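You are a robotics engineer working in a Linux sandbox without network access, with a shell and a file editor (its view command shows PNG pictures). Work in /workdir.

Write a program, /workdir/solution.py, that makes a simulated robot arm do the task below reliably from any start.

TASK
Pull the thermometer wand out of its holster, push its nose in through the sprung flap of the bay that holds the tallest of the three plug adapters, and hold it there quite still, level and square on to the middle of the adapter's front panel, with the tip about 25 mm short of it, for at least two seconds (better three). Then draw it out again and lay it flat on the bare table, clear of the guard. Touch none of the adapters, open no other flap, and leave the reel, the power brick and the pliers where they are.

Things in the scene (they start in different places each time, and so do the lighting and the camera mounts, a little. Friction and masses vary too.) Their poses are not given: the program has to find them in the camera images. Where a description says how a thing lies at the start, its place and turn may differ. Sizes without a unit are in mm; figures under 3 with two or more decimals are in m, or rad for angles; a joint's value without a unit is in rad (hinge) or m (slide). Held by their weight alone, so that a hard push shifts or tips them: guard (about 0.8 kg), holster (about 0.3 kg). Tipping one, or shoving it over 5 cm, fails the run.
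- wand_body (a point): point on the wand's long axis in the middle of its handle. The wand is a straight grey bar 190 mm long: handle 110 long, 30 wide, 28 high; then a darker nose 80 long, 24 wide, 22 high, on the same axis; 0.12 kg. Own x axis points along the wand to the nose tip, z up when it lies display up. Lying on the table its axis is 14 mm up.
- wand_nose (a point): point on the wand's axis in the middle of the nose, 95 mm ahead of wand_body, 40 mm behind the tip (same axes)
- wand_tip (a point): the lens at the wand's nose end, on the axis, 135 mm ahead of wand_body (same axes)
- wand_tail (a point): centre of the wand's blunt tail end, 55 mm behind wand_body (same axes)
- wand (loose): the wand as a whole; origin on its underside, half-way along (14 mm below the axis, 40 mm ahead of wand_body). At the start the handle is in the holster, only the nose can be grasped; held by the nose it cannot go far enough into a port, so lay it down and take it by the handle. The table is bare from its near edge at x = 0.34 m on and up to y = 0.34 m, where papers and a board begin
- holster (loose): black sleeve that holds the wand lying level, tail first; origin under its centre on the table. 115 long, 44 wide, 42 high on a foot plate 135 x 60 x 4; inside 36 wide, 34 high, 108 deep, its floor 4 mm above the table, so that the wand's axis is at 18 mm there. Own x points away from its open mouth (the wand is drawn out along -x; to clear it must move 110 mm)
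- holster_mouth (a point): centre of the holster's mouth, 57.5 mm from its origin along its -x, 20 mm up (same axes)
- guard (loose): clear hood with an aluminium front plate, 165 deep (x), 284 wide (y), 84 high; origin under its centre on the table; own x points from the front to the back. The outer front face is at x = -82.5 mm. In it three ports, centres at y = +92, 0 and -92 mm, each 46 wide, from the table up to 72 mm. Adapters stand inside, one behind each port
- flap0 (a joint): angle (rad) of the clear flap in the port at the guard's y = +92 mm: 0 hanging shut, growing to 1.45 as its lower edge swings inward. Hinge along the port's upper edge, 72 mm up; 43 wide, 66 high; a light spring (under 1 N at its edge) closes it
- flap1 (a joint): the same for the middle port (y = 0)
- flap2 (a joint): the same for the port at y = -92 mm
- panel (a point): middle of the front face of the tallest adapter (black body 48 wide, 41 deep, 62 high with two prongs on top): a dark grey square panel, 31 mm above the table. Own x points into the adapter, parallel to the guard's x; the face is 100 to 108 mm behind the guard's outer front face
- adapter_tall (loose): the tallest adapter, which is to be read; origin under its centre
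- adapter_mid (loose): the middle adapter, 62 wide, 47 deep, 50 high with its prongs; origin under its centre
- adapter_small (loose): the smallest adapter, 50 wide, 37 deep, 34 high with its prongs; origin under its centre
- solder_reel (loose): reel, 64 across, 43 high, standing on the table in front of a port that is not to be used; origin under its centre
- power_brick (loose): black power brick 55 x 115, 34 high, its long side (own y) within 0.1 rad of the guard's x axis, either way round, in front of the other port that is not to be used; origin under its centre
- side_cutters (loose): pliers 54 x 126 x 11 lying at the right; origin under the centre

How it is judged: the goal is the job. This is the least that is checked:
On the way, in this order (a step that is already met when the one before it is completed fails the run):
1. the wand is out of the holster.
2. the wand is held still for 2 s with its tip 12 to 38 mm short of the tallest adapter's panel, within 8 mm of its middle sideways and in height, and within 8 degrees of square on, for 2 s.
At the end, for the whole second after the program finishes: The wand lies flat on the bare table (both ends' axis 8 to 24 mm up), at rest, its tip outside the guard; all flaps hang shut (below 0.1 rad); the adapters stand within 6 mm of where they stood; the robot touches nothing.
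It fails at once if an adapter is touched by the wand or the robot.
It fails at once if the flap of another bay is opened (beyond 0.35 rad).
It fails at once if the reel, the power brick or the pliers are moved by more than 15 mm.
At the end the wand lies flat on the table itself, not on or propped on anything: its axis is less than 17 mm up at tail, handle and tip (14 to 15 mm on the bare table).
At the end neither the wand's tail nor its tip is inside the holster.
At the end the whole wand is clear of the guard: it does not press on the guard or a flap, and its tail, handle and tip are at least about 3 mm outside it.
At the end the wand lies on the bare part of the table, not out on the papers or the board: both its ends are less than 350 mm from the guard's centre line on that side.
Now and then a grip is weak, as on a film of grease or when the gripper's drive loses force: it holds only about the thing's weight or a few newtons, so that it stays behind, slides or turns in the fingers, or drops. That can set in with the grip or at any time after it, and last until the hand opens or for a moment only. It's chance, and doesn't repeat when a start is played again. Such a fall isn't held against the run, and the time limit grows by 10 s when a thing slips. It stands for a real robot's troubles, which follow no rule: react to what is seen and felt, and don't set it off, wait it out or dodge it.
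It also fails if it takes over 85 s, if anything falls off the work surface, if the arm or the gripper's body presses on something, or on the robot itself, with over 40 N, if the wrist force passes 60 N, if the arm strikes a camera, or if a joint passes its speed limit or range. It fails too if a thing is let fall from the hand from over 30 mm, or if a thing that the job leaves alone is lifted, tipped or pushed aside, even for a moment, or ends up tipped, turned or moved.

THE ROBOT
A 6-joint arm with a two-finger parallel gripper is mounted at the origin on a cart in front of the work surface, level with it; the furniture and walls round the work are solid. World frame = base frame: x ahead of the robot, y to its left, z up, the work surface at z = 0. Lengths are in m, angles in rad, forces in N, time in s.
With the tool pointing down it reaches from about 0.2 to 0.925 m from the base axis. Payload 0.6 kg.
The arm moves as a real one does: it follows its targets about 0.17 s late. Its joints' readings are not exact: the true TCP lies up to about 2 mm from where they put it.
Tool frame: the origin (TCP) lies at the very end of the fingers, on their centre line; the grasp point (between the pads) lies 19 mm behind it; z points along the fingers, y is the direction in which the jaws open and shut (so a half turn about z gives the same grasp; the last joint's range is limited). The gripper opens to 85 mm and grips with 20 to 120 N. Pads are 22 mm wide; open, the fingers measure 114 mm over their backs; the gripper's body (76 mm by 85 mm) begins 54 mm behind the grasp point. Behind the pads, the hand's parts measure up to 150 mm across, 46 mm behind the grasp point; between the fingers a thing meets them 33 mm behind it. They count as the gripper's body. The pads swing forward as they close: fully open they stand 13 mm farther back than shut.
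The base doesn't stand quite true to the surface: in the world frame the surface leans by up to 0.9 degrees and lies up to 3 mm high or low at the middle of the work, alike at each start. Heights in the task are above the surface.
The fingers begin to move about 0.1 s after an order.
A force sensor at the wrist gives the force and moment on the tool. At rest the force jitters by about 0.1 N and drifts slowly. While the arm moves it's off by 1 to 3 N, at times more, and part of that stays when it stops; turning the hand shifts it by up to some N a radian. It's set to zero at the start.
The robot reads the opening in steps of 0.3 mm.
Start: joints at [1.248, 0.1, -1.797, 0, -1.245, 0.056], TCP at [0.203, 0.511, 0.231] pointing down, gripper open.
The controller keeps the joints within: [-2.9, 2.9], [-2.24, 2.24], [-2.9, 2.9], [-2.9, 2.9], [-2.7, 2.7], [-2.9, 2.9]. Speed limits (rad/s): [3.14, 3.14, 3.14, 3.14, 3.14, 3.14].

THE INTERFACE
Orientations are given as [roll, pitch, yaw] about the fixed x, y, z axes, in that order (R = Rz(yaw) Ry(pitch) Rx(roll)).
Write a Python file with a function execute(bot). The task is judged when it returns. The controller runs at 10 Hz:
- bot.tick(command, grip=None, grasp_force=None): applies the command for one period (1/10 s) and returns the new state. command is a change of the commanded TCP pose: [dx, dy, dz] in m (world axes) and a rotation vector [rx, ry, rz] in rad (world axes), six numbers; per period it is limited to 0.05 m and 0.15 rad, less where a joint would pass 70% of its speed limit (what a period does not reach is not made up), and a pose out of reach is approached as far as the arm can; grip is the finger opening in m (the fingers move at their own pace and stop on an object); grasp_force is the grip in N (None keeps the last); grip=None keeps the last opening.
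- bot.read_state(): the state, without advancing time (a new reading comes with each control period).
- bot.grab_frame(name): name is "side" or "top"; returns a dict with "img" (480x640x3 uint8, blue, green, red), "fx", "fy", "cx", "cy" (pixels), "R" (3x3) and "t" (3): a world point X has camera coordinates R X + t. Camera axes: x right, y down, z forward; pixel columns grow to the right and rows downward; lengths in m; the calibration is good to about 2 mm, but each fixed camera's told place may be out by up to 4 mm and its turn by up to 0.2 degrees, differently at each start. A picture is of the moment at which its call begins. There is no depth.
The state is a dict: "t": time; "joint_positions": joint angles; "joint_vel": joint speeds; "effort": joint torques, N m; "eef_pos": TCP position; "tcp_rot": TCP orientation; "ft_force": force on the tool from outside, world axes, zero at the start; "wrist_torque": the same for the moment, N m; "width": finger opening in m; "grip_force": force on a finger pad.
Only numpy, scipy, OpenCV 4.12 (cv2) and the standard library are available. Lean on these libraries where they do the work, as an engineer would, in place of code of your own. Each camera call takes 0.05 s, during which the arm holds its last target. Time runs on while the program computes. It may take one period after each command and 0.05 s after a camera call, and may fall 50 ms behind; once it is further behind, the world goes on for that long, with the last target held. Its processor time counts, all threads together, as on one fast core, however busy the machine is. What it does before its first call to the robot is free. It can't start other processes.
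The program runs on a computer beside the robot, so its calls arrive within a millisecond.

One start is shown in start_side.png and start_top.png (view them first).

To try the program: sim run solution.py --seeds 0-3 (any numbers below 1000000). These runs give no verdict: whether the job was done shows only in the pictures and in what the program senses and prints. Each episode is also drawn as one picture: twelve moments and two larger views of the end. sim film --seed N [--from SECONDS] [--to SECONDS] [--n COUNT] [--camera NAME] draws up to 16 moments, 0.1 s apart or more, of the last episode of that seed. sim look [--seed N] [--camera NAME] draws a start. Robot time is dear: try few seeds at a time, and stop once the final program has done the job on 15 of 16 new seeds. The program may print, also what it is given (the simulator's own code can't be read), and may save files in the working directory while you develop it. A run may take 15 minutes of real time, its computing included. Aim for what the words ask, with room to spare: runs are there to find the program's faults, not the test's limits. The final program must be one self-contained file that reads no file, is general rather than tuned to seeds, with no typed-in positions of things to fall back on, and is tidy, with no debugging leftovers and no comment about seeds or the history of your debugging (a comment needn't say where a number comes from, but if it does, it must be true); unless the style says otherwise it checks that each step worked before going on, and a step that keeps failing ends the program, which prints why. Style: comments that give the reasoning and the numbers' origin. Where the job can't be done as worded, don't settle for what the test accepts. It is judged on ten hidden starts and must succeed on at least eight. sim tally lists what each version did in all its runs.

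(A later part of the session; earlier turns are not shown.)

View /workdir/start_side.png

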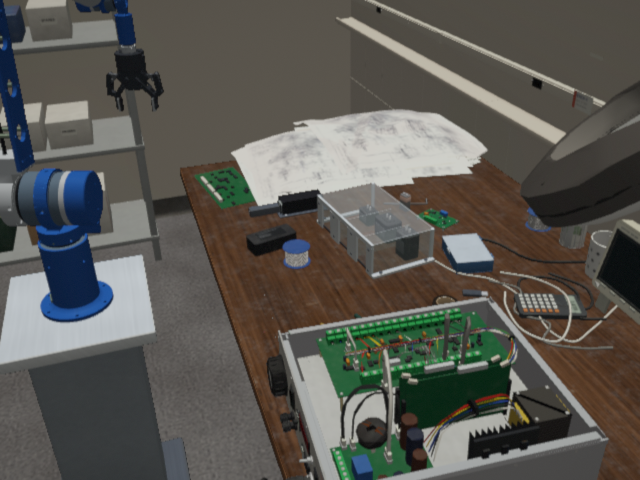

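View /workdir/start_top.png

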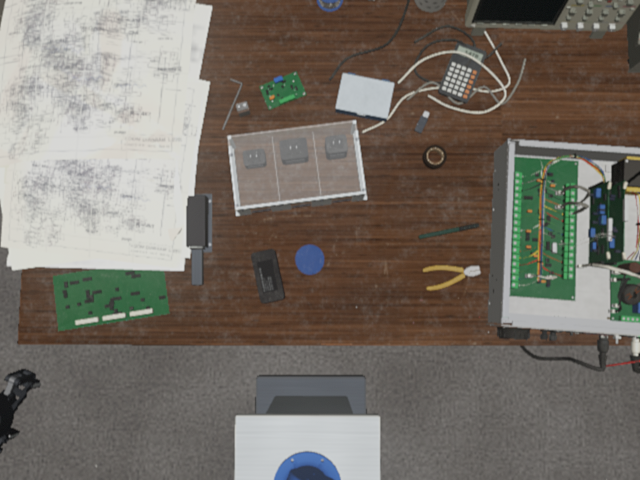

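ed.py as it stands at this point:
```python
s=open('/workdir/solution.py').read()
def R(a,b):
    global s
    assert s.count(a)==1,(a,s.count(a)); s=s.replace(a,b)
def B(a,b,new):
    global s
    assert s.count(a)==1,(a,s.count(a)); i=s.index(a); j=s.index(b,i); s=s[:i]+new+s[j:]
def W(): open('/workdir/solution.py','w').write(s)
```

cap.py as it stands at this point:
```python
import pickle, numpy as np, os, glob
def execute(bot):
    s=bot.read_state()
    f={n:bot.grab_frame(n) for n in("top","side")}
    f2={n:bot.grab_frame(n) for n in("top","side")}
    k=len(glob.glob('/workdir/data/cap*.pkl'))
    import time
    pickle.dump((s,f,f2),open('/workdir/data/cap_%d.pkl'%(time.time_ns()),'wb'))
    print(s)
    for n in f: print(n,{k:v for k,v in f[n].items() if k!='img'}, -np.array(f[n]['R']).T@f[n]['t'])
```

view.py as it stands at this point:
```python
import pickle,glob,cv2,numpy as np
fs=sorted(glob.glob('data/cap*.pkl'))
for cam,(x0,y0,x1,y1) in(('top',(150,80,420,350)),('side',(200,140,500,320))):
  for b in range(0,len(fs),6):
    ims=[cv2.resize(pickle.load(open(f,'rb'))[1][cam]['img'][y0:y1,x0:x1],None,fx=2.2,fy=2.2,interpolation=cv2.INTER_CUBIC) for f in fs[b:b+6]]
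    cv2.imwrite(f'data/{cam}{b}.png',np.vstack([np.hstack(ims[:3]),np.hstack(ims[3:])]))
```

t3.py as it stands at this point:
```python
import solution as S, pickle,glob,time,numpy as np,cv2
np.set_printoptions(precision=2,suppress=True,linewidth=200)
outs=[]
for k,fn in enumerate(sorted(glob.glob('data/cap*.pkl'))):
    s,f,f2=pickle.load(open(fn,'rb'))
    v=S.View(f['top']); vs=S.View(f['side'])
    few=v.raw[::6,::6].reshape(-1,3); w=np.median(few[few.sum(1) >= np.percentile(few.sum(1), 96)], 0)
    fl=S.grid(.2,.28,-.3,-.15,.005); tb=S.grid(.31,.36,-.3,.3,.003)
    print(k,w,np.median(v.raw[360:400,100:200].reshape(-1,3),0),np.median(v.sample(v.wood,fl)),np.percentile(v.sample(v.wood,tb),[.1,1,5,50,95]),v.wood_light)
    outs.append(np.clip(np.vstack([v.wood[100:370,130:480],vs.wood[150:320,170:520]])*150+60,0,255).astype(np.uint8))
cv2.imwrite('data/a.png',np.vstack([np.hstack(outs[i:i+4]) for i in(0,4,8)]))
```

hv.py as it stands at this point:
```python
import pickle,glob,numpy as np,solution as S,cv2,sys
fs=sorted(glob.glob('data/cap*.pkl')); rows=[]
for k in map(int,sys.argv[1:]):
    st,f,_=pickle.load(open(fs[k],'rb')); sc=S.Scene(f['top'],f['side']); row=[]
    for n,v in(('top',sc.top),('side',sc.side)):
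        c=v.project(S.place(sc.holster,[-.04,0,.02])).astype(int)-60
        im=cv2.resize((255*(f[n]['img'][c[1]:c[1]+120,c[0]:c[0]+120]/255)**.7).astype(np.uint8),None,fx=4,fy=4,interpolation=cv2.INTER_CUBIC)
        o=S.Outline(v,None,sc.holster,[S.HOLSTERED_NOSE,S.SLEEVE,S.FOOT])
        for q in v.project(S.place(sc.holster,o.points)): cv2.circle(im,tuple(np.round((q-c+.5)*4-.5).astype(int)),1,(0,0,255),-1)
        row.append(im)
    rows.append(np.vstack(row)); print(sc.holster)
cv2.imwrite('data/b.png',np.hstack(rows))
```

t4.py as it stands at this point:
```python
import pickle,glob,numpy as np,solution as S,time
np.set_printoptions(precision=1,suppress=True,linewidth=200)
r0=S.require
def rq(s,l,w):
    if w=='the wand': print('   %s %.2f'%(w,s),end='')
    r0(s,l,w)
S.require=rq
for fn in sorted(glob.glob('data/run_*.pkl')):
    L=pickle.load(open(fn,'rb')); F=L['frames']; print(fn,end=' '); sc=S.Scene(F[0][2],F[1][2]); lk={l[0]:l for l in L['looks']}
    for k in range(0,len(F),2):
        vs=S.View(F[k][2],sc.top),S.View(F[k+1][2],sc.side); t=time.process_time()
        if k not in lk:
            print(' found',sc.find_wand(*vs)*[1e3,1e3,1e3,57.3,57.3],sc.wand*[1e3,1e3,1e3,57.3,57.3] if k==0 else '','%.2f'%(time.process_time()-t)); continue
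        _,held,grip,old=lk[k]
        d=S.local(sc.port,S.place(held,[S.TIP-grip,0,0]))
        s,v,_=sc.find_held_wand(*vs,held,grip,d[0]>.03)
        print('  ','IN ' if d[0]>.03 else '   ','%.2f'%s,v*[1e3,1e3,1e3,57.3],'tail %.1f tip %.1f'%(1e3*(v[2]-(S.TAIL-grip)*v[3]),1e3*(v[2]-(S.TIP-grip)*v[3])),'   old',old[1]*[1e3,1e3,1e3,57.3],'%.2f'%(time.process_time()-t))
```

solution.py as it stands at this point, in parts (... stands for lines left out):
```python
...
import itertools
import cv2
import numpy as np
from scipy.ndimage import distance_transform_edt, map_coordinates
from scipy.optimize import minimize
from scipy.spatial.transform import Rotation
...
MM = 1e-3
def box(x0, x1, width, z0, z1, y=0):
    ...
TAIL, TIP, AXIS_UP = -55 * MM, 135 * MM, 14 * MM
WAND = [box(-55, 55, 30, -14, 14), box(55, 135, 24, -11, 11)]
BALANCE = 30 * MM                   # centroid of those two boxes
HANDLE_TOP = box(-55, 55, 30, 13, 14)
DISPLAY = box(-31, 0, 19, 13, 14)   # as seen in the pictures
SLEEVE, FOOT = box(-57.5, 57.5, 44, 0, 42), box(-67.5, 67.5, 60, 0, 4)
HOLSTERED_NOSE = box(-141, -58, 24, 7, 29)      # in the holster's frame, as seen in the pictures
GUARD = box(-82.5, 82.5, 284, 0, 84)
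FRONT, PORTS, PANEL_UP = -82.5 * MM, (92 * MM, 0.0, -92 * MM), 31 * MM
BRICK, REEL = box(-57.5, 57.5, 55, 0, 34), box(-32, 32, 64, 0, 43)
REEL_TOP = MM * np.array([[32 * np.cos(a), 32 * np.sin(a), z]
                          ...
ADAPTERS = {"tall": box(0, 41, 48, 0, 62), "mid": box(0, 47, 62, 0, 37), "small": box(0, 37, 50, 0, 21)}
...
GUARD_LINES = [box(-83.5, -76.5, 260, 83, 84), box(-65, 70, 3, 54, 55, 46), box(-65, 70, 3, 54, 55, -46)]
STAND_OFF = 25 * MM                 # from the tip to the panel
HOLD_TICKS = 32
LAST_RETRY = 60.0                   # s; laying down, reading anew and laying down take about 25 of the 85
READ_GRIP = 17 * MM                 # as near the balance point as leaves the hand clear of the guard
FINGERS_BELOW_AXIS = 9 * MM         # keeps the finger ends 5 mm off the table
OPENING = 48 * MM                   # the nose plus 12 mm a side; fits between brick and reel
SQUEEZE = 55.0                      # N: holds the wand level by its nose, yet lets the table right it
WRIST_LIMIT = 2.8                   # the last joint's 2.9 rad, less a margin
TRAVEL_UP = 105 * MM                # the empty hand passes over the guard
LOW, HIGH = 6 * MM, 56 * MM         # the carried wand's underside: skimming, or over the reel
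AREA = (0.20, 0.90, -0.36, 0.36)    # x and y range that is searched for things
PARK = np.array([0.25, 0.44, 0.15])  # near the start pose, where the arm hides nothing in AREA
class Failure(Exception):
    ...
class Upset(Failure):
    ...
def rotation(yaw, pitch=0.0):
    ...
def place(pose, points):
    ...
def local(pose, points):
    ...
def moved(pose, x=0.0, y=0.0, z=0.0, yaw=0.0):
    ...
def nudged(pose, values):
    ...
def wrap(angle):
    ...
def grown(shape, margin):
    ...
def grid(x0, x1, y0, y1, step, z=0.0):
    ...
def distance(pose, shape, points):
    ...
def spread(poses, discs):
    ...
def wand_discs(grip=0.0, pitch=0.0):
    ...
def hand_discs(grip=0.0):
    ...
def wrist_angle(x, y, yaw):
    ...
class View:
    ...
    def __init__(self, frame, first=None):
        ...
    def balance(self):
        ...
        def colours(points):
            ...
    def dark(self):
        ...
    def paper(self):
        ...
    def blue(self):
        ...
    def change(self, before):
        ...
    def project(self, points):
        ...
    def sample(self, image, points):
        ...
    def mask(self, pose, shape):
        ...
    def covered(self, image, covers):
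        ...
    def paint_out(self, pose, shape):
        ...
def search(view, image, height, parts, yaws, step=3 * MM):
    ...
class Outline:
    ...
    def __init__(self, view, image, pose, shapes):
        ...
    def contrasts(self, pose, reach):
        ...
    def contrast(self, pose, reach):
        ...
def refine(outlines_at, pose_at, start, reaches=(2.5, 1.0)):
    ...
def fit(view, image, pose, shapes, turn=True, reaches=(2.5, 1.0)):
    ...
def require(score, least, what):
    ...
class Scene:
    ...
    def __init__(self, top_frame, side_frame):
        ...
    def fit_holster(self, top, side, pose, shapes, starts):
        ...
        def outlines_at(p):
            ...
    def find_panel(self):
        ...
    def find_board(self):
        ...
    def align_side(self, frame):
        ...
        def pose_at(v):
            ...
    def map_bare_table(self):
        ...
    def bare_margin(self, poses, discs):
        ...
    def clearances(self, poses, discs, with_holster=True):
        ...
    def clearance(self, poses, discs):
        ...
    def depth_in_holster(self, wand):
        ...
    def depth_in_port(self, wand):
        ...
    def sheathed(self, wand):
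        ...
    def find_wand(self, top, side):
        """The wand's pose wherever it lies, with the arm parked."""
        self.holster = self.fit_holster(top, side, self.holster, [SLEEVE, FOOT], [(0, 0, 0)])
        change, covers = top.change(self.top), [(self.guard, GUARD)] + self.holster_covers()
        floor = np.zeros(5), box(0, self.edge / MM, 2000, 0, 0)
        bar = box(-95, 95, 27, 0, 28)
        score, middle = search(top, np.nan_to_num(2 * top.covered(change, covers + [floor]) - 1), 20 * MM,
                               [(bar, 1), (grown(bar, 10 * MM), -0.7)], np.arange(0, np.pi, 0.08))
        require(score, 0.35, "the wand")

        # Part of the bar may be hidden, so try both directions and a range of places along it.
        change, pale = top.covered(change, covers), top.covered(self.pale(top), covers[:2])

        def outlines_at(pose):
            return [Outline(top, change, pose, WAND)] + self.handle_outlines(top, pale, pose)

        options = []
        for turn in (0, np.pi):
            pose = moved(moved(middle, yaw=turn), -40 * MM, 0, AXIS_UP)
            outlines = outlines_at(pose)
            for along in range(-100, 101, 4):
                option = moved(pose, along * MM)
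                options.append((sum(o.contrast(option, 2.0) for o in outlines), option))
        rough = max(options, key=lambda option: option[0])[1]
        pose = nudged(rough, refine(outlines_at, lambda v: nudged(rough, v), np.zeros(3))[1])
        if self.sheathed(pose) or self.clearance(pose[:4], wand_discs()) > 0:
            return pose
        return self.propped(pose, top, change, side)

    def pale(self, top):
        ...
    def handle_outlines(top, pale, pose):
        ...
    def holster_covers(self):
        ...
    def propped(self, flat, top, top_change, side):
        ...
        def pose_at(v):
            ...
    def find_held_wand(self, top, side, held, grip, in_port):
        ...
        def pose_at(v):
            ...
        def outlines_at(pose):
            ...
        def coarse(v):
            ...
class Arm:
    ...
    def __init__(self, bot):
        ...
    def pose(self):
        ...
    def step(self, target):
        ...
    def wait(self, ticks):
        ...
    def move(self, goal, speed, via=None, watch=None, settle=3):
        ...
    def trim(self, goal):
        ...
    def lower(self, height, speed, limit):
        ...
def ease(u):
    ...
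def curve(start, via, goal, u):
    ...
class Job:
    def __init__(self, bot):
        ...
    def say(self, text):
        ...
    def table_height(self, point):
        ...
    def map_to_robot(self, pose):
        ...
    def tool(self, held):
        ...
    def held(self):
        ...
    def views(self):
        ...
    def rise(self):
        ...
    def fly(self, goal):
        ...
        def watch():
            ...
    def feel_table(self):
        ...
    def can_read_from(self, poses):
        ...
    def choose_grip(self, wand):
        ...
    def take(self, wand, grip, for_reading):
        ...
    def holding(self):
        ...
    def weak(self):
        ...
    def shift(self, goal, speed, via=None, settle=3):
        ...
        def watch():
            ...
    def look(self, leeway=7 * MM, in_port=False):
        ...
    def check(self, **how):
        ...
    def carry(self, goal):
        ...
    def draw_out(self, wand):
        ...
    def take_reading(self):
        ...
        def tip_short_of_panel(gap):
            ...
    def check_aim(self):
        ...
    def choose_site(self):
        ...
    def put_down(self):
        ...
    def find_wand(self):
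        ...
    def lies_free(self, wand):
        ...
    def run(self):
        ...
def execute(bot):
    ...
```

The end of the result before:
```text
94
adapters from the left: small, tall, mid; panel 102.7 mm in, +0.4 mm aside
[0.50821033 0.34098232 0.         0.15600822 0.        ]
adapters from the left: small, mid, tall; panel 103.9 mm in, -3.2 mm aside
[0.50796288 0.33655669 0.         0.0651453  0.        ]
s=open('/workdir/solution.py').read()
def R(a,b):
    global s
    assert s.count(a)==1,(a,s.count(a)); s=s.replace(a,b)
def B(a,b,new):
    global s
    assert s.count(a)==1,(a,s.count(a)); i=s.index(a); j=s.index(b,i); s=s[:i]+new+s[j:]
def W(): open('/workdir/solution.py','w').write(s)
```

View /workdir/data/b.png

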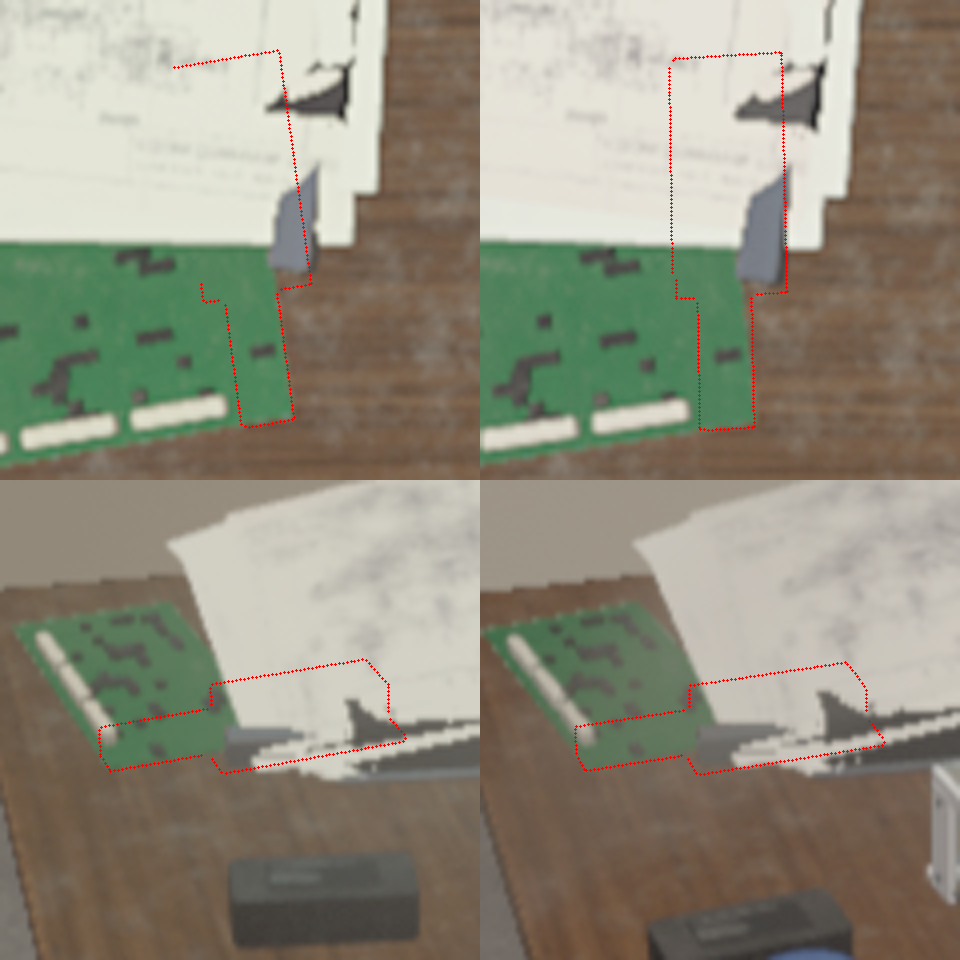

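```bash
cd /workdir && cat > hm.py <<'E'
import pickle,glob,numpy as np,solution as S,cv2,sys,io,contextlib
fs=sorted(glob.glob('data/cap*.pkl')); T=[];res={}
S.Scene.find_panel=lambda s:None
for k,fn in enumerate(fs):
    st,f,_=pickle.load(open(fn,'rb'))
    try: sc=S.Scene(f['top'],f['side'])
    except S.Failure as e: print(k,e); continue
    res[k]=sc.holster
    row=[]
    for n,v in(('top',sc.top),('side',sc.side)):
        c=v.project(S.place(sc.holster,[-.04,0,.02])).astype(int)-([35,55] if n=='top' else [55,25])
        w,h=(70,110) if n=='top' else (110,50)
        z=2.5 if n=='top' else 175/110
        im=cv2.resize((255*(f[n]['img'][c[1]:c[1]+h,c[0]:c[0]+w]/255)**.7).astype(np.uint8),(175,int(h*z)),interpolation=cv2.INTER_CUBIC)
        o=S.Outline(v,None,sc.holster,[S.HOLSTERED_NOSE,S.SLEEVE,S.FOOT])
        for q in v.project(S.place(sc.holster,o.points))[::2]: cv2.circle(im,tuple(np.round((q-c+.5)*z-.5).astype(int)),0,(0,0,255),-1)
        row.append(im)
    im=np.vstack(row); cv2.putText(im,str(k),(3,15),0,.5,(255,0,0),2)
    v=sc.top; pap=v.paper()[v.mask(sc.holster,S.SLEEVE)|v.mask(sc.holster,S.HOLSTERED_NOSE)].mean()
    T.append((pap,k,im))
T.sort(key=lambda t:-t[0])
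print([(k,round(p,2)) for p,k,_ in T[:40]])
H=np.array(list(res.values())); print(H.min(0),H.max(0))
pickle.dump(res,open(sys.argv[1],'wb'))
I=[t[2] for t in T]+[T[0][2]*0]*40
cv2.imwrite('data/a.png',np.vstack([np.hstack(I[i:i+9]) for i in range(0,27,9)]))
cv2.imwrite('data/b.png',np.vstack([np.hstack(I[i:i+9]) for i in range(27,54,9)]))
E
python hm.py data/old/h13.pkl
```

View /workdir/data/a.png

```text
[(92, np.float64(0.58)), (60, np.float64(0.56)), (93, np.float64(0.53)), (38, np.float64(0.36)), (25, np.float64(0.31)), (54, np.float64(0.2)), (31, np.float64(0.18)), (58, np.float64(0.16)), (91, np.float64(0.14)), (7, np.float64(0.1)), (3, np.float64(0.09)), (16, np.float64(0.07)), (70, np.float64(0.06)), (57, np.float64(0.05)), (11, np.float64(0.03)), (13, np.float64(0.03)), (37, np.float64(0.02)), (36, np.float64(0.02)), (44, np.float64(0.02)), (18, np.float64(0.01)), (1, np.float64(0.01)), (87, np.float64(0.01)), (35, np.float64(0.01)), (73, np.float64(0.01)), (4, np.float64(0.01)), (47, np.float64(0.01)), (32, np.float64(0.01)), (42, np.float64(0.01)), (81, np.float64(0.01)), (55, np.float64(0.0)), (8, np.float64(0.0)), (64, np.float64(0.0)), (68, np.float64(0.0)), (17, np.float64(0.0)), (88, np.float64(0.0)), (39, np.float64(0.0)), (22, np.float64(0.0)), (85, np.float64(0.0)), (65, np.float64(0.0)), (80, np.float64(0.0))]
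[ 0.49034156  0.14277107  0.         -0.14941303  0.        ] [0.65427227 0.34098232 0.         0.24038874 0.        ]
```

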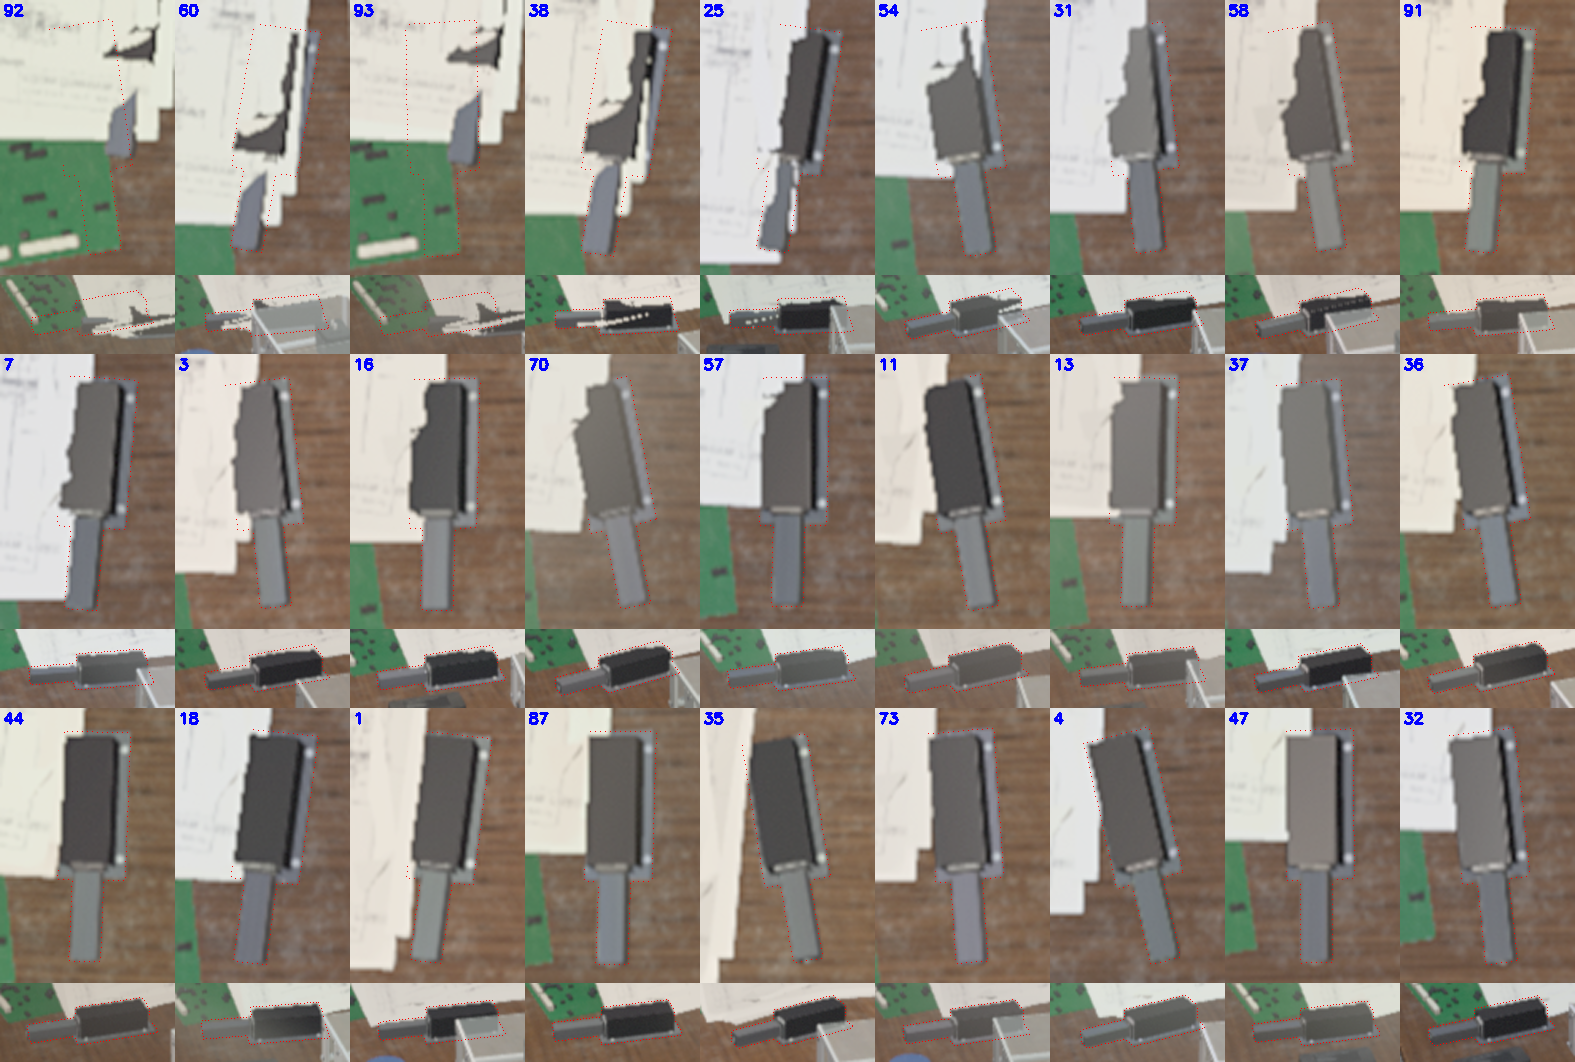

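```bash
cd /workdir && cat > t6.py <<'E'
import pickle,glob,numpy as np,solution as S,cv2
fs=sorted(glob.glob('data/cap*.pkl'))
S.Scene.find_panel=lambda s:None
for k in (92,93,60,38,3,11,20,30,50):
    st,f,_=pickle.load(open(fs[k],'rb')); sc=S.Scene(f['top'],f['side'])
    out=[]
    for v in (S.View(f['top']),S.View(f['side'])):
        g=cv2.transform(v.raw,np.array([[-.5,1,-.5]])/v.white)
        out+= [np.percentile(g[v.mask(*sc.board)],[25,50,75]).round(2), np.percentile(g[v.mask(sc.brick,S.BRICK)],[5,50,95]).round(2),np.percentile(g[v.mask(sc.holster,S.HOLSTERED_NOSE)],[25,50,75]).round(2)]
    print(k,*out)
E
python t6.py
```

```text
92 [0.08 0.18 0.19] [-0.02 -0.01 -0.  ] [0.18 0.2  0.2 ] [0.01 0.11 0.15] [-0.01 -0.    0.01] [0.09 0.15 0.16]
93 [0.08 0.18 0.19] [-0.01 -0.    0.  ] [0.17 0.19 0.2 ] [0.01 0.09 0.12] [-0.07 -0.01  0.  ] [0.04 0.12 0.12]
60 [0.09 0.19 0.2 ] [-0.02 -0.01 -0.  ] [-0.03 -0.02  0.01] [0.01 0.12 0.17] [-0.01 -0.    0.  ] [-0.01 -0.01 -0.  ]
38 [0.08 0.18 0.2 ] [-0.02 -0.    0.  ] [-0.03 -0.02 -0.01] [0.02 0.15 0.21] [-0.01  0.    0.01] [-0.01 -0.    0.  ]
3 [0.08 0.17 0.19] [-0.02  0.    0.01] [-0.01 -0.    0.  ] [0.02 0.15 0.2 ] [-0.07 -0.    0.  ] [-0.01 -0.01 -0.  ]
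11 [0.08 0.19 0.2 ] [-0.01  0.01  0.01] [-0.01 -0.01 -0.01] [0.02 0.11 0.15] [-0.02 -0.01 -0.  ] [-0.02 -0.01 -0.01]
20 [0.09 0.18 0.19] [-0.01  0.    0.01] [-0.02 -0.02 -0.01] [0.01 0.14 0.2 ] [-0.02 -0.    0.01] [-0.02 -0.01 -0.01]
30 [0.08 0.16 0.17] [-0.02 -0.01 -0.  ] [-0.01 -0.    0.  ] [0.02 0.15 0.21] [-0.08 -0.01 -0.  ] [-0.01 -0.01 -0.01]
50 [0.08 0.18 0.2 ] [-0.02  0.    0.01] [-0.02 -0.02 -0.01] [0.02 0.14 0.21] [-0.02 -0.    0.  ] [-0.02 -0.02 -0.02]
```

```bash
cd /workdir && cat > e13.py <<'E'
from ed import *
import ed
R('''        """About 1 on dark grey things, 0 on wood and on paper."""
        return (1 - np.minimum(self.wood, 1.2)) * np.clip((1 - self.light) / 0.55, 0, 1)
''','''        """About 1 on dark grey things, 0 on wood, on paper and on the circuit board."""
        return (1 - np.minimum(self.wood, 1.2)) * np.clip((1 - self.light) / 0.55, 0, 1) * (1 - self.green())

    def green(self):
        """Green exceeds the mean of red and blue by 0.12 to 0.2 on the board, by under 0.02 on grey."""
        return np.clip((cv2.transform(self.raw, np.array([[-0.5, 1, -0.5]]) / self.white) - 0.02) / 0.12, 0, 1)
''')
W()
E
python e13.py; python hm.py data/old/h14.pkl; cat > cmp.py <<'E'
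import pickle,sys,numpy as np
np.set_printoptions(precision=1,suppress=True)
a,b=(pickle.load(open(f'data/old/{n}.pkl','rb')) for n in sys.argv[1:3])
for k in a:
    if k in b:
        d=(b[k]-a[k])[[0,1,3]]*[1e3,1e3,57.3]
        if np.abs(d).max()>.8: print(k,d,b[k][[0,1,3]]*[1e3,1e3,57.3])
E
python cmp.py h13 h14
```

View /workdir/data/a.png

```text
[(92, np.float64(0.75)), (93, np.float64(0.72)), (60, np.float64(0.56)), (38, np.float64(0.36)), (25, np.float64(0.31)), (54, np.float64(0.2)), (31, np.float64(0.18)), (58, np.float64(0.16)), (91, np.float64(0.13)), (3, np.float64(0.09)), (7, np.float64(0.08)), (16, np.float64(0.07)), (70, np.float64(0.06)), (57, np.float64(0.05)), (11, np.float64(0.03)), (13, np.float64(0.03)), (37, np.float64(0.02)), (36, np.float64(0.02)), (18, np.float64(0.02)), (1, np.float64(0.01)), (87, np.float64(0.01)), (35, np.float64(0.01)), (73, np.float64(0.01)), (4, np.float64(0.01)), (47, np.float64(0.01)), (32, np.float64(0.01)), (42, np.float64(0.01)), (44, np.float64(0.01)), (81, np.float64(0.01)), (68, np.float64(0.0)), (55, np.float64(0.0)), (8, np.float64(0.0)), (64, np.float64(0.0)), (17, np.float64(0.0)), (88, np.float64(0.0)), (39, np.float64(0.0)), (22, np.float64(0.0)), (85, np.float64(0.0)), (65, np.float64(0.0)), (80, np.float64(0.0))]
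[ 0.49036974  0.14277107  0.         -0.15062168  0.        ] [0.65427227 0.29714495 0.         0.24038874 0.        ]
92 [ 82.7 -50.2 -15.7] [590.9 290.8  -6.8]
93 [ 78.8 -39.4 -10.1] [586.7 297.1  -6.4]
```

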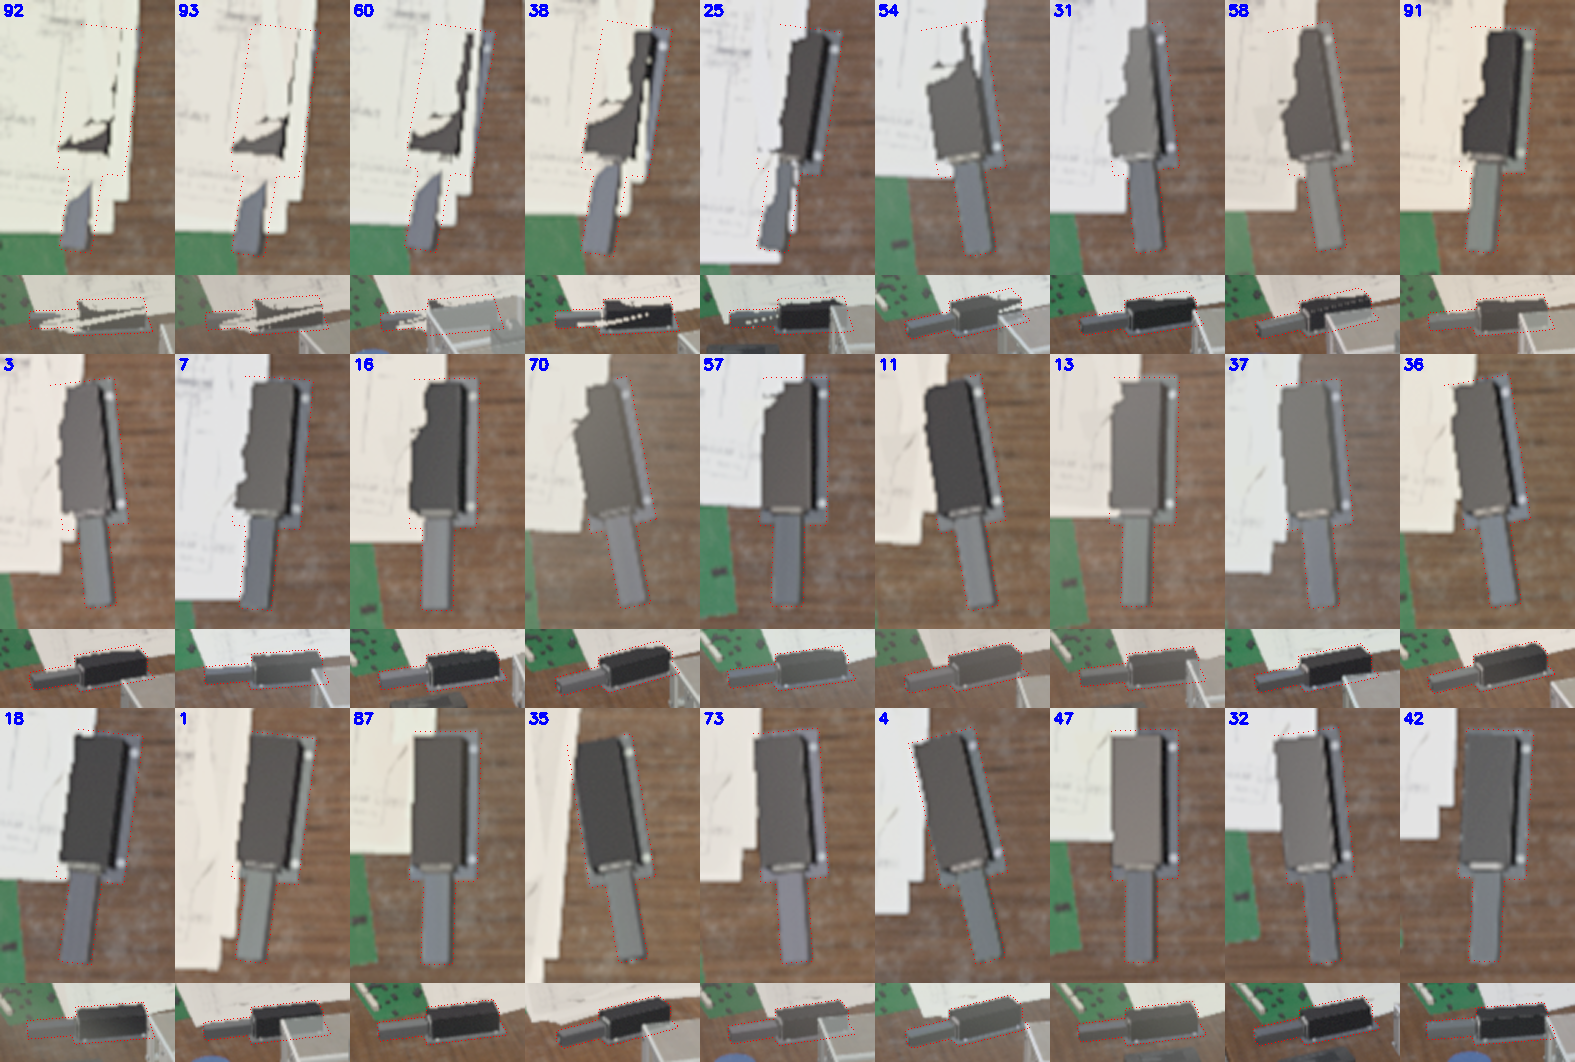

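```bash
cd /workdir && sim run cap.py --seeds 3000-3059 >/dev/null 2>&1; ls data/cap* | wc -l; cat > t7.py <<'E'
import pickle,glob,numpy as np,solution as S,cv2,sys,io,contextlib
np.set_printoptions(precision=1,suppress=True)
fs=sorted(glob.glob('data/cap*.pkl'))
sc_={}
r0=S.require
def rq(s,l,w): sc_[w]=s; r0(s,l,w)
S.require=rq
for k,fn in enumerate(fs):
    st,f,f2=pickle.load(open(fn,'rb'))
    try:
        with contextlib.redirect_stdout(io.StringIO()): sc=S.Scene(f['top'],f['side'])
    except S.Failure as e: print(k,e); continue
    hs=sc_['the holster with the wand']; h0=sc.holster.copy()
    try: w=sc.find_wand(S.View(f2['top'],sc.top),S.View(f2['side'],sc.side)); d=(w-sc.wand); d[3]=S.wrap(d[3]); d=d*[1e3,1e3,1e3,57,57]
    except S.Failure as e: d=str(e)
    if hs<.6 or isinstance(d,str) or np.abs(d[[0,1,3]]).max()>4: print(k,'score %.2f'%hs,h0[[0,1,3]]*[1e3,1e3,57],'stay',d,'hol',(sc.holster-h0)[[0,1,3]]*[1e3,1e3,57],'nl %.2f'%sc.nose_light)
E
python t7.py; python hm.py data/old/h14.pkl
```

View /workdir/data/a.png

```text
154
1 score 1.28 [619.  235.2  -5.8] stay [ -78.5   13.1   -8.1 -176.9    0.7] hol [ 0.4 -0.5  0.5] nl 0.52
5 score 1.21 [562.5 214.8   2.6] stay [ -80.8   -0.7    4.3 -176.8   -0.1] hol [ 0.   0.4 -0.2] nl 0.39
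10 score 1.29 [635.1 216.8   5. ] stay [-184.2  -21.     6.8 -177.4   -2.7] hol [ 0.  -0.2  0.2] nl 0.50
18 score 1.32 [536.2 250.8  -4.7] stay [-7.6  4.4 -4.   2.1  0. ] hol [ 0.9 -0.3  0.4] nl 0.40
20 score 1.51 [637.7 151.6  -5.2] stay [-5.3 -0.3 -4.  -0.3  0. ] hol [ 0.4 -0.2 -0.1] nl 0.49
21 score 1.34 [632.6 214.7   2.3] stay [-5.7 -0.6 -4.   0.1  0. ] hol [ 0.3  0.  -0. ] nl 0.40
23 score 1.49 [520.8 216.2   8.7] stay [-4.6 -1.8 -4.  -0.6  0. ] hol [ 0.5  0.1 -0.2] nl 0.42
25 score 1.03 [622.2 269.5  -7.9] stay [ -87.3   16.5   -8.  -178.7   -0.5] hol [ 0.2 -0.1 -0.4] nl 0.39
26 score 1.34 [590.1 147.1  -0.8] stay [-0.4  4.  -4.   2.1  0. ] hol [ 0.2 -0.1 -0.4] nl 0.44
30 score 1.18 [622.8 209.2   2.6] stay [-6.1  2.1 -4.   1.3  0. ] hol [-0.2  0.   0. ] nl 0.48
31 score 1.13 [573.2 273.    5.6] stay [-0.5  4.5 -4.   2.   0. ] hol [ 0.3  0.2 -0.3] nl 0.42
32 score 1.30 [490.4 261.9   6.6] stay [-6.6 -0.3 -4.   0.6  0. ] hol [ 0.7  0.2 -0.1] nl 0.40
39 score 1.37 [619.8 197.4   3.3] stay [-7.   3.4 -4.   2.2  0. ] hol [ 0.1 -0.1  0.4] nl 0.45
42 score 1.47 [498.6 232.8  -3.1] stay [-175.7    1.3   16.2 -173.3   11.7] hol [ 0.6 -0.1  0.1] nl 0.44
43 score 1.33 [617.5 193.8   6.3] stay [-6.2 -2.6 -4.  -0.9  0. ] hol [0.3 0.  0.2] nl 0.43
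47 score 1.18 [497.  257.7   0.4] stay [-6.5  0.  -4.   0.3  0. ] hol [-0.  -0.2  0.2] nl 0.42
58 score 1.21 [570.1 269.6   8.9] stay [-0.4  8.6 -4.   3.7  0. ] hol [ 0.2 -0.2  1.1] nl 0.50
60 score 0.83 [584.  284.6  -8.1] stay [-79.1   4.    0.1 168.3  -8.5] hol [ 1.8 -0.6  1.4] nl 0.45
63 score 1.44 [606.2 210.3  10. ] stay [ -82.4  -11.     3.7 -177.9   -1.5] hol [0.3 0.  0. ] nl 0.41
68 score 1.40 [495.6 241.5  -4.7] stay [-79.6   9.4  -2.9 178.3   5.8] hol [ 0.4 -0.2  0.5] nl 0.47
69 score 1.43 [555.2 206.   13. ] stay [-75.6 -13.9  -9.3 178.6   0.1] hol [-0.1 -0.1  0.2] nl 0.42
77 score 1.51 [534.9 142.8  -0.7] stay [  0.2 -11.   -4.   -6.4   0. ] hol [-0.1 -0.2  0.5] nl 0.43
81 score 1.12 [497.3 248.7  -0.2] stay [-1.2  4.1 -4.   2.3  0. ] hol [ 0.4 -0.1  1.4] nl 0.42
83 score 1.06 [616.6 197.3  -3. ] stay [-1.8  6.6 -4.   2.1  0. ] hol [ 0.5 -0.1  0.2] nl 0.44
85 score 1.22 [546.4 227.4  -1.6] stay [-4.2 14.7 -4.   7.9  0. ] hol [ 0.2 -0.   0. ] nl 0.48
92 score 0.60 [590.9 290.8  -6.7] stay [ 3.7 13.9 -4.   5.3  0. ] hol [-1.6 -2.   3.7] nl 0.48
93 score 0.68 [586.7 297.1  -6.3] stay [ 2.7 15.6 -4.   6.6  0. ] hol [ 1.1 -2.   3. ] nl 0.45
94 score 1.34 [575.1 223.    3.3] stay [-192.4  -11.7   -4.8  178.7   -3.8] hol [0.  0.1 1.2] nl 0.46
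95 score 1.35 [632.2 226.2   0.9] stay [-6.5 -0.5 -4.  -0.8  0. ] hol [0.4 0.3 1.1] nl 0.45
102 score 0.76 [604.3 276.8   6.9] stay [-77.8  -5.7  -9.1 177.7   0.7] hol [-0.3 -0.2 -0.1] nl 0.44
105 score 1.03 [606.2 259.1  -3.4] stay [ -84.8    4.    -6.4 -172.7    4.9] hol [ 0.2 -0.   0.4] nl 0.51
106 score 1.21 [554.7 241.3  -6.9] stay [ -1.9  22.  -19.3  11.1 -10.6] hol [ 0.6 -0.4  0.5] nl 0.45
108 score 1.51 [637.2 158.8  -5.9] stay [-5.8  0.6 -4.   0.2  0. ] hol [ 0.7 -0.5  0.5] nl 0.44
111 score 1.48 [563.1 216.    4. ] stay [-182.   -15.3    8.2 -178.7   -1.6] hol [0.  0.3 0.9] nl 0.46
112 score 1.33 [539.7 203.3  -1.7] stay [-1.4  9.5 -4.   4.1  0. ] hol [ 0.  -0.4 -0.4] nl 0.43
117 score 1.49 [586.8 209.2  12. ] stay [-81.4 -14.7   4.9 178.4  -1.7] hol [0.1 0.1 0.3] nl 0.41
119 score 1.21 [502.  267.3  10.4] stay [-4.1 -1.9 -4.  -0.8  0. ] hol [0.3 0.1 0.2] nl 0.40
120 score 1.20 [577.4 251.   -7.1] stay [ -79.3   12.4   -6.4 -172.2    4.7] hol [ 0.7 -0.7  0.5] nl 0.43
127 score 1.26 [590.7 249.4  -8.3] stay [ -78.7   17.4   -5.2 -172.    13.3] hol [ 0.4 -0.1  0.2] nl 0.42
130 score 0.65 [580.  283.8  -8.1] stay [ 4.2 17.  -4.   7.   0. ] hol [-0.7 -0.2  2. ] nl 0.46
131 score 1.08 [571.9 269.5  -1.5] stay [-81.9   4.7   4.6 178.9  -1.5] hol [-0.4  0.2  1.5] nl 0.40
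141 score 1.01 [629.8 239.6  -1.3] stay [ -75.3    6.3   -7.4 -178.8    1. ] hol [-0.7 -0.   0. ] nl 0.48
151 score 1.22 [602.9 264.   11.5] stay [-5.  12.7 -4.   4.6  0. ] hol [ 0.7 -0.2  0.8] nl 0.44
153 score 1.48 [615.5 210.   -1.2] stay [-80.2   4.4  -2.5 177.3   7.3] hol [ 0.1 -0.1  0.8] nl 0.46
[(92, np.float64(0.75)), (93, np.float64(0.72)), (130, np.float64(0.6)), (60, np.float64(0.56)), (102, np.float64(0.46)), (122, np.float64(0.43)), (38, np.float64(0.36)), (25, np.float64(0.31)), (113, np.float64(0.23)), (140, np.float64(0.23)), (105, np.float64(0.21)), (54, np.float64(0.2)), (31, np.float64(0.18)), (151, np.float64(0.18)), (131, np.float64(0.17)), (58, np.float64(0.16)), (91, np.float64(0.13)), (101, np.float64(0.09)), (3, np.float64(0.09)), (7, np.float64(0.08)), (16, np.float64(0.07)), (134, np.float64(0.07)), (144, np.float64(0.07)), (70, np.float64(0.06)), (57, np.float64(0.05)), (152, np.float64(0.04)), (141, np.float64(0.04)), (146, np.float64(0.03)), (11, np.float64(0.03)), (13, np.float64(0.03)), (129, np.float64(0.03)), (127, np.float64(0.02)), (119, np.float64(0.02)), (37, np.float64(0.02)), (36, np.float64(0.02)), (18, np.float64(0.02)), (120, np.float64(0.02)), (148, np.float64(0.02)), (1, np.float64(0.01)), (87, np.float64(0.01))]
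[ 0.47574026  0.14277107  0.         -0.15543591  0.        ] [0.65427227 0.29714495 0.         0.24297468 0.        ]
```

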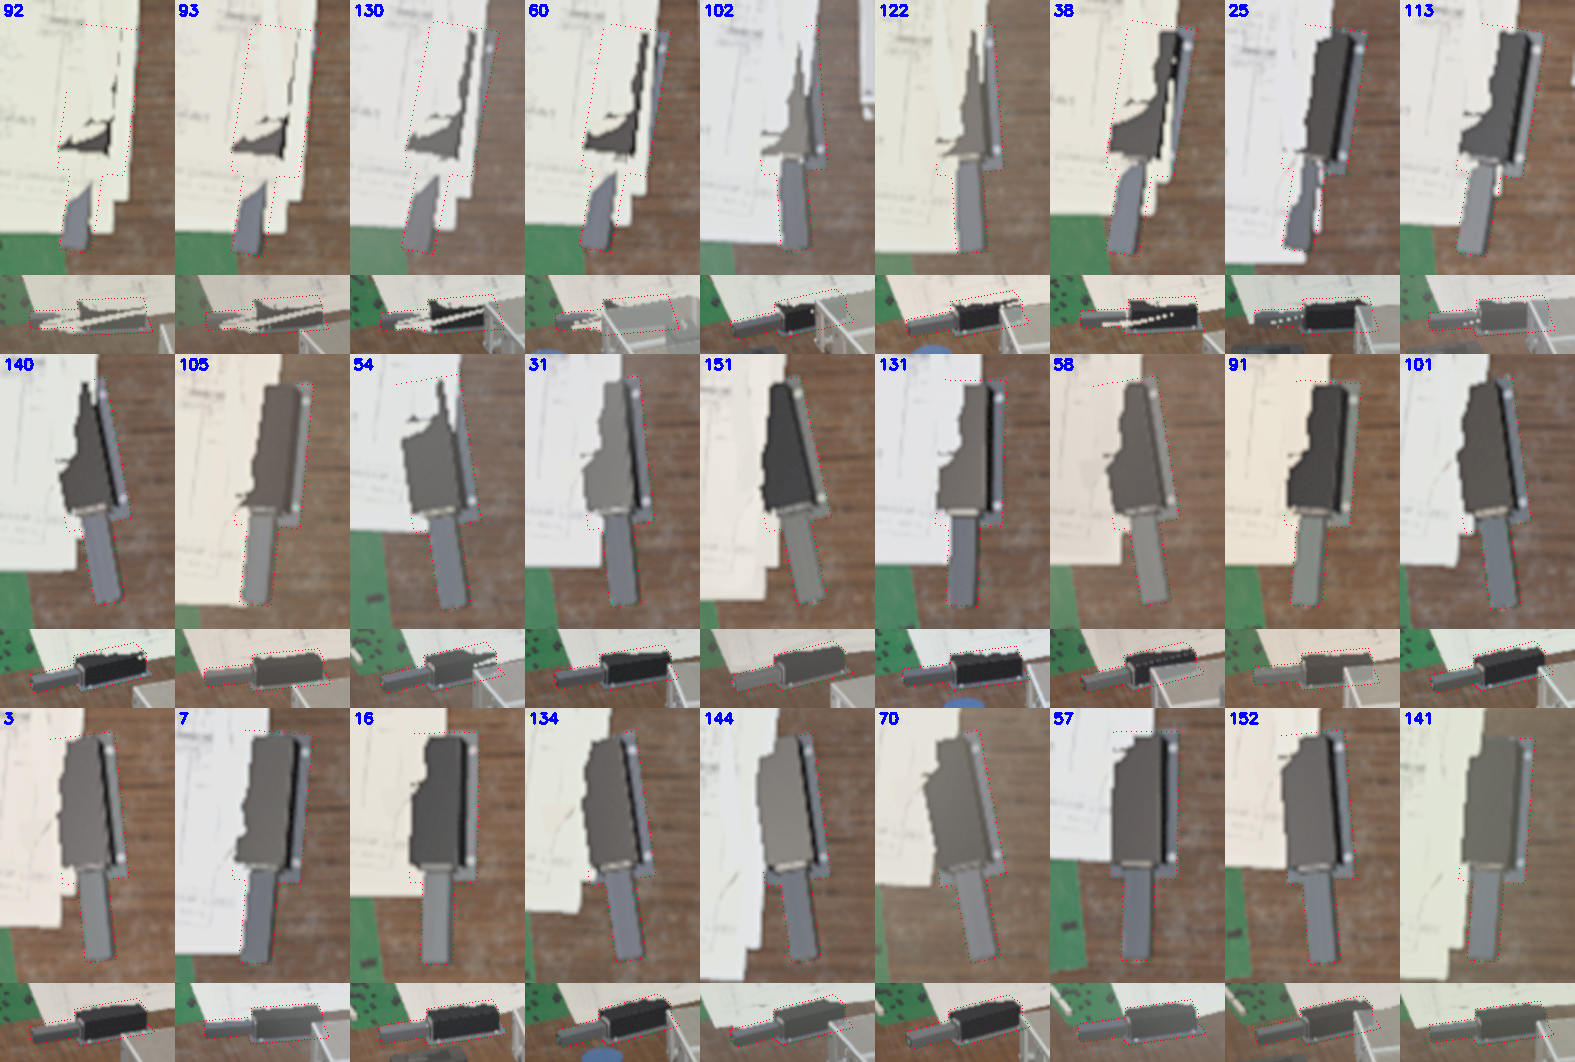

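```bash
cd /workdir && cp solution.py v14.py && cat > e14.py <<'E'
from ed import *
R('''        options = []
        for turn in (0, np.pi):
            pose = moved(moved(middle, yaw=turn), -40 * MM, 0, AXIS_UP)
            outlines = outlines_at(pose)
            for along in range(-100, 101, 4):
                option = moved(pose, along * MM)
                options.append((sum(o.contrast(option, 2.0) for o in outlines), option))
''','''        options, axis = [], grid(TAIL, TIP, 0, MM, 2 * MM)
        for turn in (0, np.pi):
            pose = moved(moved(middle, yaw=turn), -40 * MM, 0, AXIS_UP)
            outlines = outlines_at(pose)
            for along in range(-100, 101, 4):
                option = moved(pose, along * MM)
                # The wand never enters the holster nose first, and must show wherever nothing covers it.
                if (distance(self.holster, FOOT, place(option, [TIP, 0, 0])) > 0
                        or np.cos(option[3] - self.holster[3]) < 0.9):
                    missing = np.nansum(1 - top.sample(change, place(option, axis)))
                    options.append((sum(o.contrast(option, 2.0) for o in outlines) - missing, option))
''')
R('''        if self.sheathed(pose) or self.clearance(pose[:4], wand_discs()) > 0:
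''','''        if self.depth_in_holster(pose) > 90 * MM:
            # So deep in, the sleeve tells the wand's direction better than the short nose does.
            return moved(np.r_[place(pose, [TIP - 20 * MM, 0, 0]), self.holster[3] + np.pi, 0], 20 * MM - TIP)
        if self.sheathed(pose) or self.clearance(pose[:4], wand_discs()) > 0:
''')
R('''        self.holster = self.fit_holster(top, side, self.holster, [SLEEVE, FOOT], [(0, 0, 0)])
        change, covers = top.change(self.top), [(self.guard, GUARD)] + self.holster_covers()
''','''        change = top.change(self.top)
        # Without the nose the holster's fit is poorer, so it is redone only if the holster has been moved.
        if np.mean(change[top.mask(self.holster, box(-45, 60, 50, 0, 42))] > 0.5) > 0.02:
            self.holster = self.fit_holster(top, side, self.holster, [SLEEVE, FOOT], [(0, 0, 0)])
        covers = [(self.guard, GUARD)] + self.holster_covers()
''')
W()
E
python e14.py; python t7.py; cat > t8.py <<'E'
import pickle,glob,numpy as np,io,contextlib,solution as S,v13 as O
np.set_printoptions(precision=1,suppress=True)
for fn in sorted(glob.glob('data/run_*.pkl')):
    L=pickle.load(open(fn,'rb')); F=L['frames']; used={l[0] for l in L['looks']}
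    if 'ticks' not in L or len(F)<4: continue
    with contextlib.redirect_stdout(io.StringIO()): a,b=S.Scene(F[0][2],F[1][2]),O.Scene(F[0][2],F[1][2])
    for k in range(2,len(F)-1,2):
        if k in used: continue
        t=S.View(F[k][2],a.top); m=np.mean(t.change(a.top)[t.mask(a.holster,S.box(-45,60,50,0,42))]>.5)
        w=a.find_wand(t,S.View(F[k+1][2],a.side)); w0=b.find_wand(O.View(F[k][2],b.top),O.View(F[k+1][2],b.side))
        d=w-w0; d[3]=S.wrap(d[3]); print(fn[9:],k,'chg %.3f'%m,d*[1e3,1e3,1e3,57,57],'depth %.0f'%(1e3*a.depth_in_holster(w)),(a.holster-b.holster)[[0,1,3]]*[1e3,1e3,57])
E
python t8.py; cat fault.py mk.sh
```

```text
5 score 1.21 [562.5 214.8   2.6] stay [ -80.4   -0.9    4.7 -177.3   -0.9] hol [0. 0. 0.] nl 0.39
20 score 1.51 [637.7 151.6  -5.2] stay [-5.2  0.3 -4.   0.   0. ] hol [0. 0. 0.] nl 0.49
21 score 1.34 [632.6 214.7   2.3] stay [-5.7 -0.8 -4.   0.   0. ] hol [0. 0. 0.] nl 0.40
25 score 1.03 [622.2 269.5  -7.9] stay [ -87.3   16.5   -8.  -178.7   -0.5] hol [0. 0. 0.] nl 0.39
32 score 1.30 [490.4 261.9   6.6] stay [-4.7 -0.6 -4.   0.   0. ] hol [0. 0. 0.] nl 0.40
38 score 1.04 [573.  283.5  -8.6] stay [-5.4  2.7 -4.   0.   0. ] hol [0. 0. 0.] nl 0.48
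39 score 1.37 [619.8 197.4   3.3] stay [-6.7 -0.8 -4.   0.   0. ] hol [0. 0. 0.] nl 0.45
43 score 1.33 [617.5 193.8   6.3] stay [-4.1 -0.5 -4.   0.   0. ] hol [0. 0. 0.] nl 0.43
47 score 1.18 [497.  257.7   0.4] stay [-6.5 -0.5 -4.   0.   0. ] hol [0. 0. 0.] nl 0.42
49 score 1.44 [636.6 172.3  10.4] stay [-5.5 -1.8 -4.   0.   0. ] hol [0. 0. 0.] nl 0.50
60 score 0.83 [584.  284.6  -8.1] stay [-79.4   4.3  -0.1 169.6  -7.8] hol [0. 0. 0.] nl 0.45
68 score 1.40 [495.6 241.5  -4.7] stay [-8.3  0.8 -4.   0.   0. ] hol [0. 0. 0.] nl 0.47
92 score 0.60 [590.9 290.8  -6.7] stay [ 3.6  1.9 -4.   0.   0. ] hol [0. 0. 0.] nl 0.48
93 score 0.68 [586.7 297.1  -6.3] stay [ -78.3    5.8   -1.2 -174.6   10.3] hol [0. 0. 0.] nl 0.45
95 score 1.35 [632.2 226.2   0.9] stay [-6.1  1.1 -4.   0.   0. ] hol [0. 0. 0.] nl 0.45
102 score 0.76 [604.3 276.8   6.9] stay [ 4.5  0.4 -4.   0.   0. ] hol [0. 0. 0.] nl 0.44
106 score 1.21 [554.7 241.3  -6.9] stay [ -2.7  19.2 -19.3  11.1 -11.7] hol [0. 0. 0.] nl 0.45
108 score 1.51 [637.2 158.8  -5.9] stay [-5.9  0.1 -4.   0.   0. ] hol [0. 0. 0.] nl 0.44
119 score 1.21 [502.  267.3  10.4] stay [-4.4 -0.2 -4.   0.   0. ] hol [0. 0. 0.] nl 0.40
141 score 1.01 [629.8 239.6  -1.3] stay [ 4.1  7.4 -4.   0.   0. ] hol [0. 0. 0.] nl 0.48
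153 score 1.48 [615.5 210.   -1.2] stay [-80.5   5.2  -3.5 177.5   2.7] hol [0. 0. 0.] nl 0.46
109532977.pkl 4 chg 0.001 [0. 0. 0. 0. 0.] depth 0 [-0.2 -0.2 -0.1]
109532977.pkl 18 chg 0.000 [0. 0. 0. 0. 0.] depth 0 [-0.2  0.   0. ]
795909957.pkl 4 chg 0.107 [0. 0. 0. 0. 0.] depth 0 [0. 0. 0.]
795909957.pkl 8 chg 0.095 [0. 0. 0. 0. 0.] depth 0 [0. 0. 0.]
795909957.pkl 22 chg 0.096 [0. 0. 0. 0. 0.] depth 0 [0. 0. 0.]
860452006.pkl 6 chg 0.189 [ 0.  0.  0. -0.  0.] depth 0 [ 1.1  0.  -0. ]
860452006.pkl 12 chg 0.151 [ 0. -0.  0. -0.  0.] depth 0 [0.7 0.1 0.1]
860452006.pkl 16 chg 0.151 [ 0.  -0.1  0.  -0.   0. ] depth 0 [-1.2  0.1  0.1]
860452006.pkl 28 chg 0.148 [ 0.  0.  0. -0.  0.] depth 0 [-0.8  0.1  0.1]
917825749.pkl 4 chg 0.076 [-0.  0.  0. -0.  0.] depth 25 [-0. -0.  0.]
917826301.pkl 4 chg 0.090 [0. 0. 0. 0. 0.] depth 39 [-0.1  0.   0. ]
918202657.pkl 6 chg 0.084 [0. 0. 0. 0. 0.] depth 0 [ 0.1 -0.   0.1]
918202657.pkl 20 chg 0.084 [0. 0. 0. 0. 0.] depth 0 [ 0.1 -0.1 -0. ]
946120424.pkl 4 chg 0.288 [0. 0. 0. 0. 0.] depth 0 [-0.   0.   0.1]
946120424.pkl 18 chg 0.228 [ 0. -0.  0. -0.  0.] depth 0 [ 0.1 -0.1  0.1]
958738929.pkl 4 chg 0.090 [-1.3 -0.   0.   0.1  0. ] depth 0 [-0.1 -0.1  0.2]
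958738929.pkl 10 chg 0.091 [ 0. -0.  0. -0.  0.] depth 0 [0.3 0.3 0.5]
958738929.pkl 26 chg 0.089 [0. 0. 0. 0. 0.] depth 0 [ 0.2  0.  -0.2]

_tick=Spy.tick; FS={'t':None}
def ftick(s,cmd,grip=None,grasp_force=None):
    if LOG['ticks'] and grip==0.0 and JOB.touches[1:]:
        st=LOG['ticks'][-1]; sc=JOB.scene; p=st['eef_pos']
        if FS['t'] is None and st['grip_force']>30 and WHEN(st,sc,p): FS['t']=st['t']; FS['w']=st['width']; print('      FAULT at %.1f'%st['t'])
        if FS['t'] is not None and st['t']-FS['t']<DUR: grip=FS['w']+GAP
    return _tick(s,cmd,grip=grip,grasp_force=grasp_force)
Spy.tick=ftick
mk () 
{ 
    cat solution.py hooks.py fault.py > $1;
    echo "DUR,GAP=$2,$3
WHEN=lambda st,sc,p: $4" >> $1
}
```

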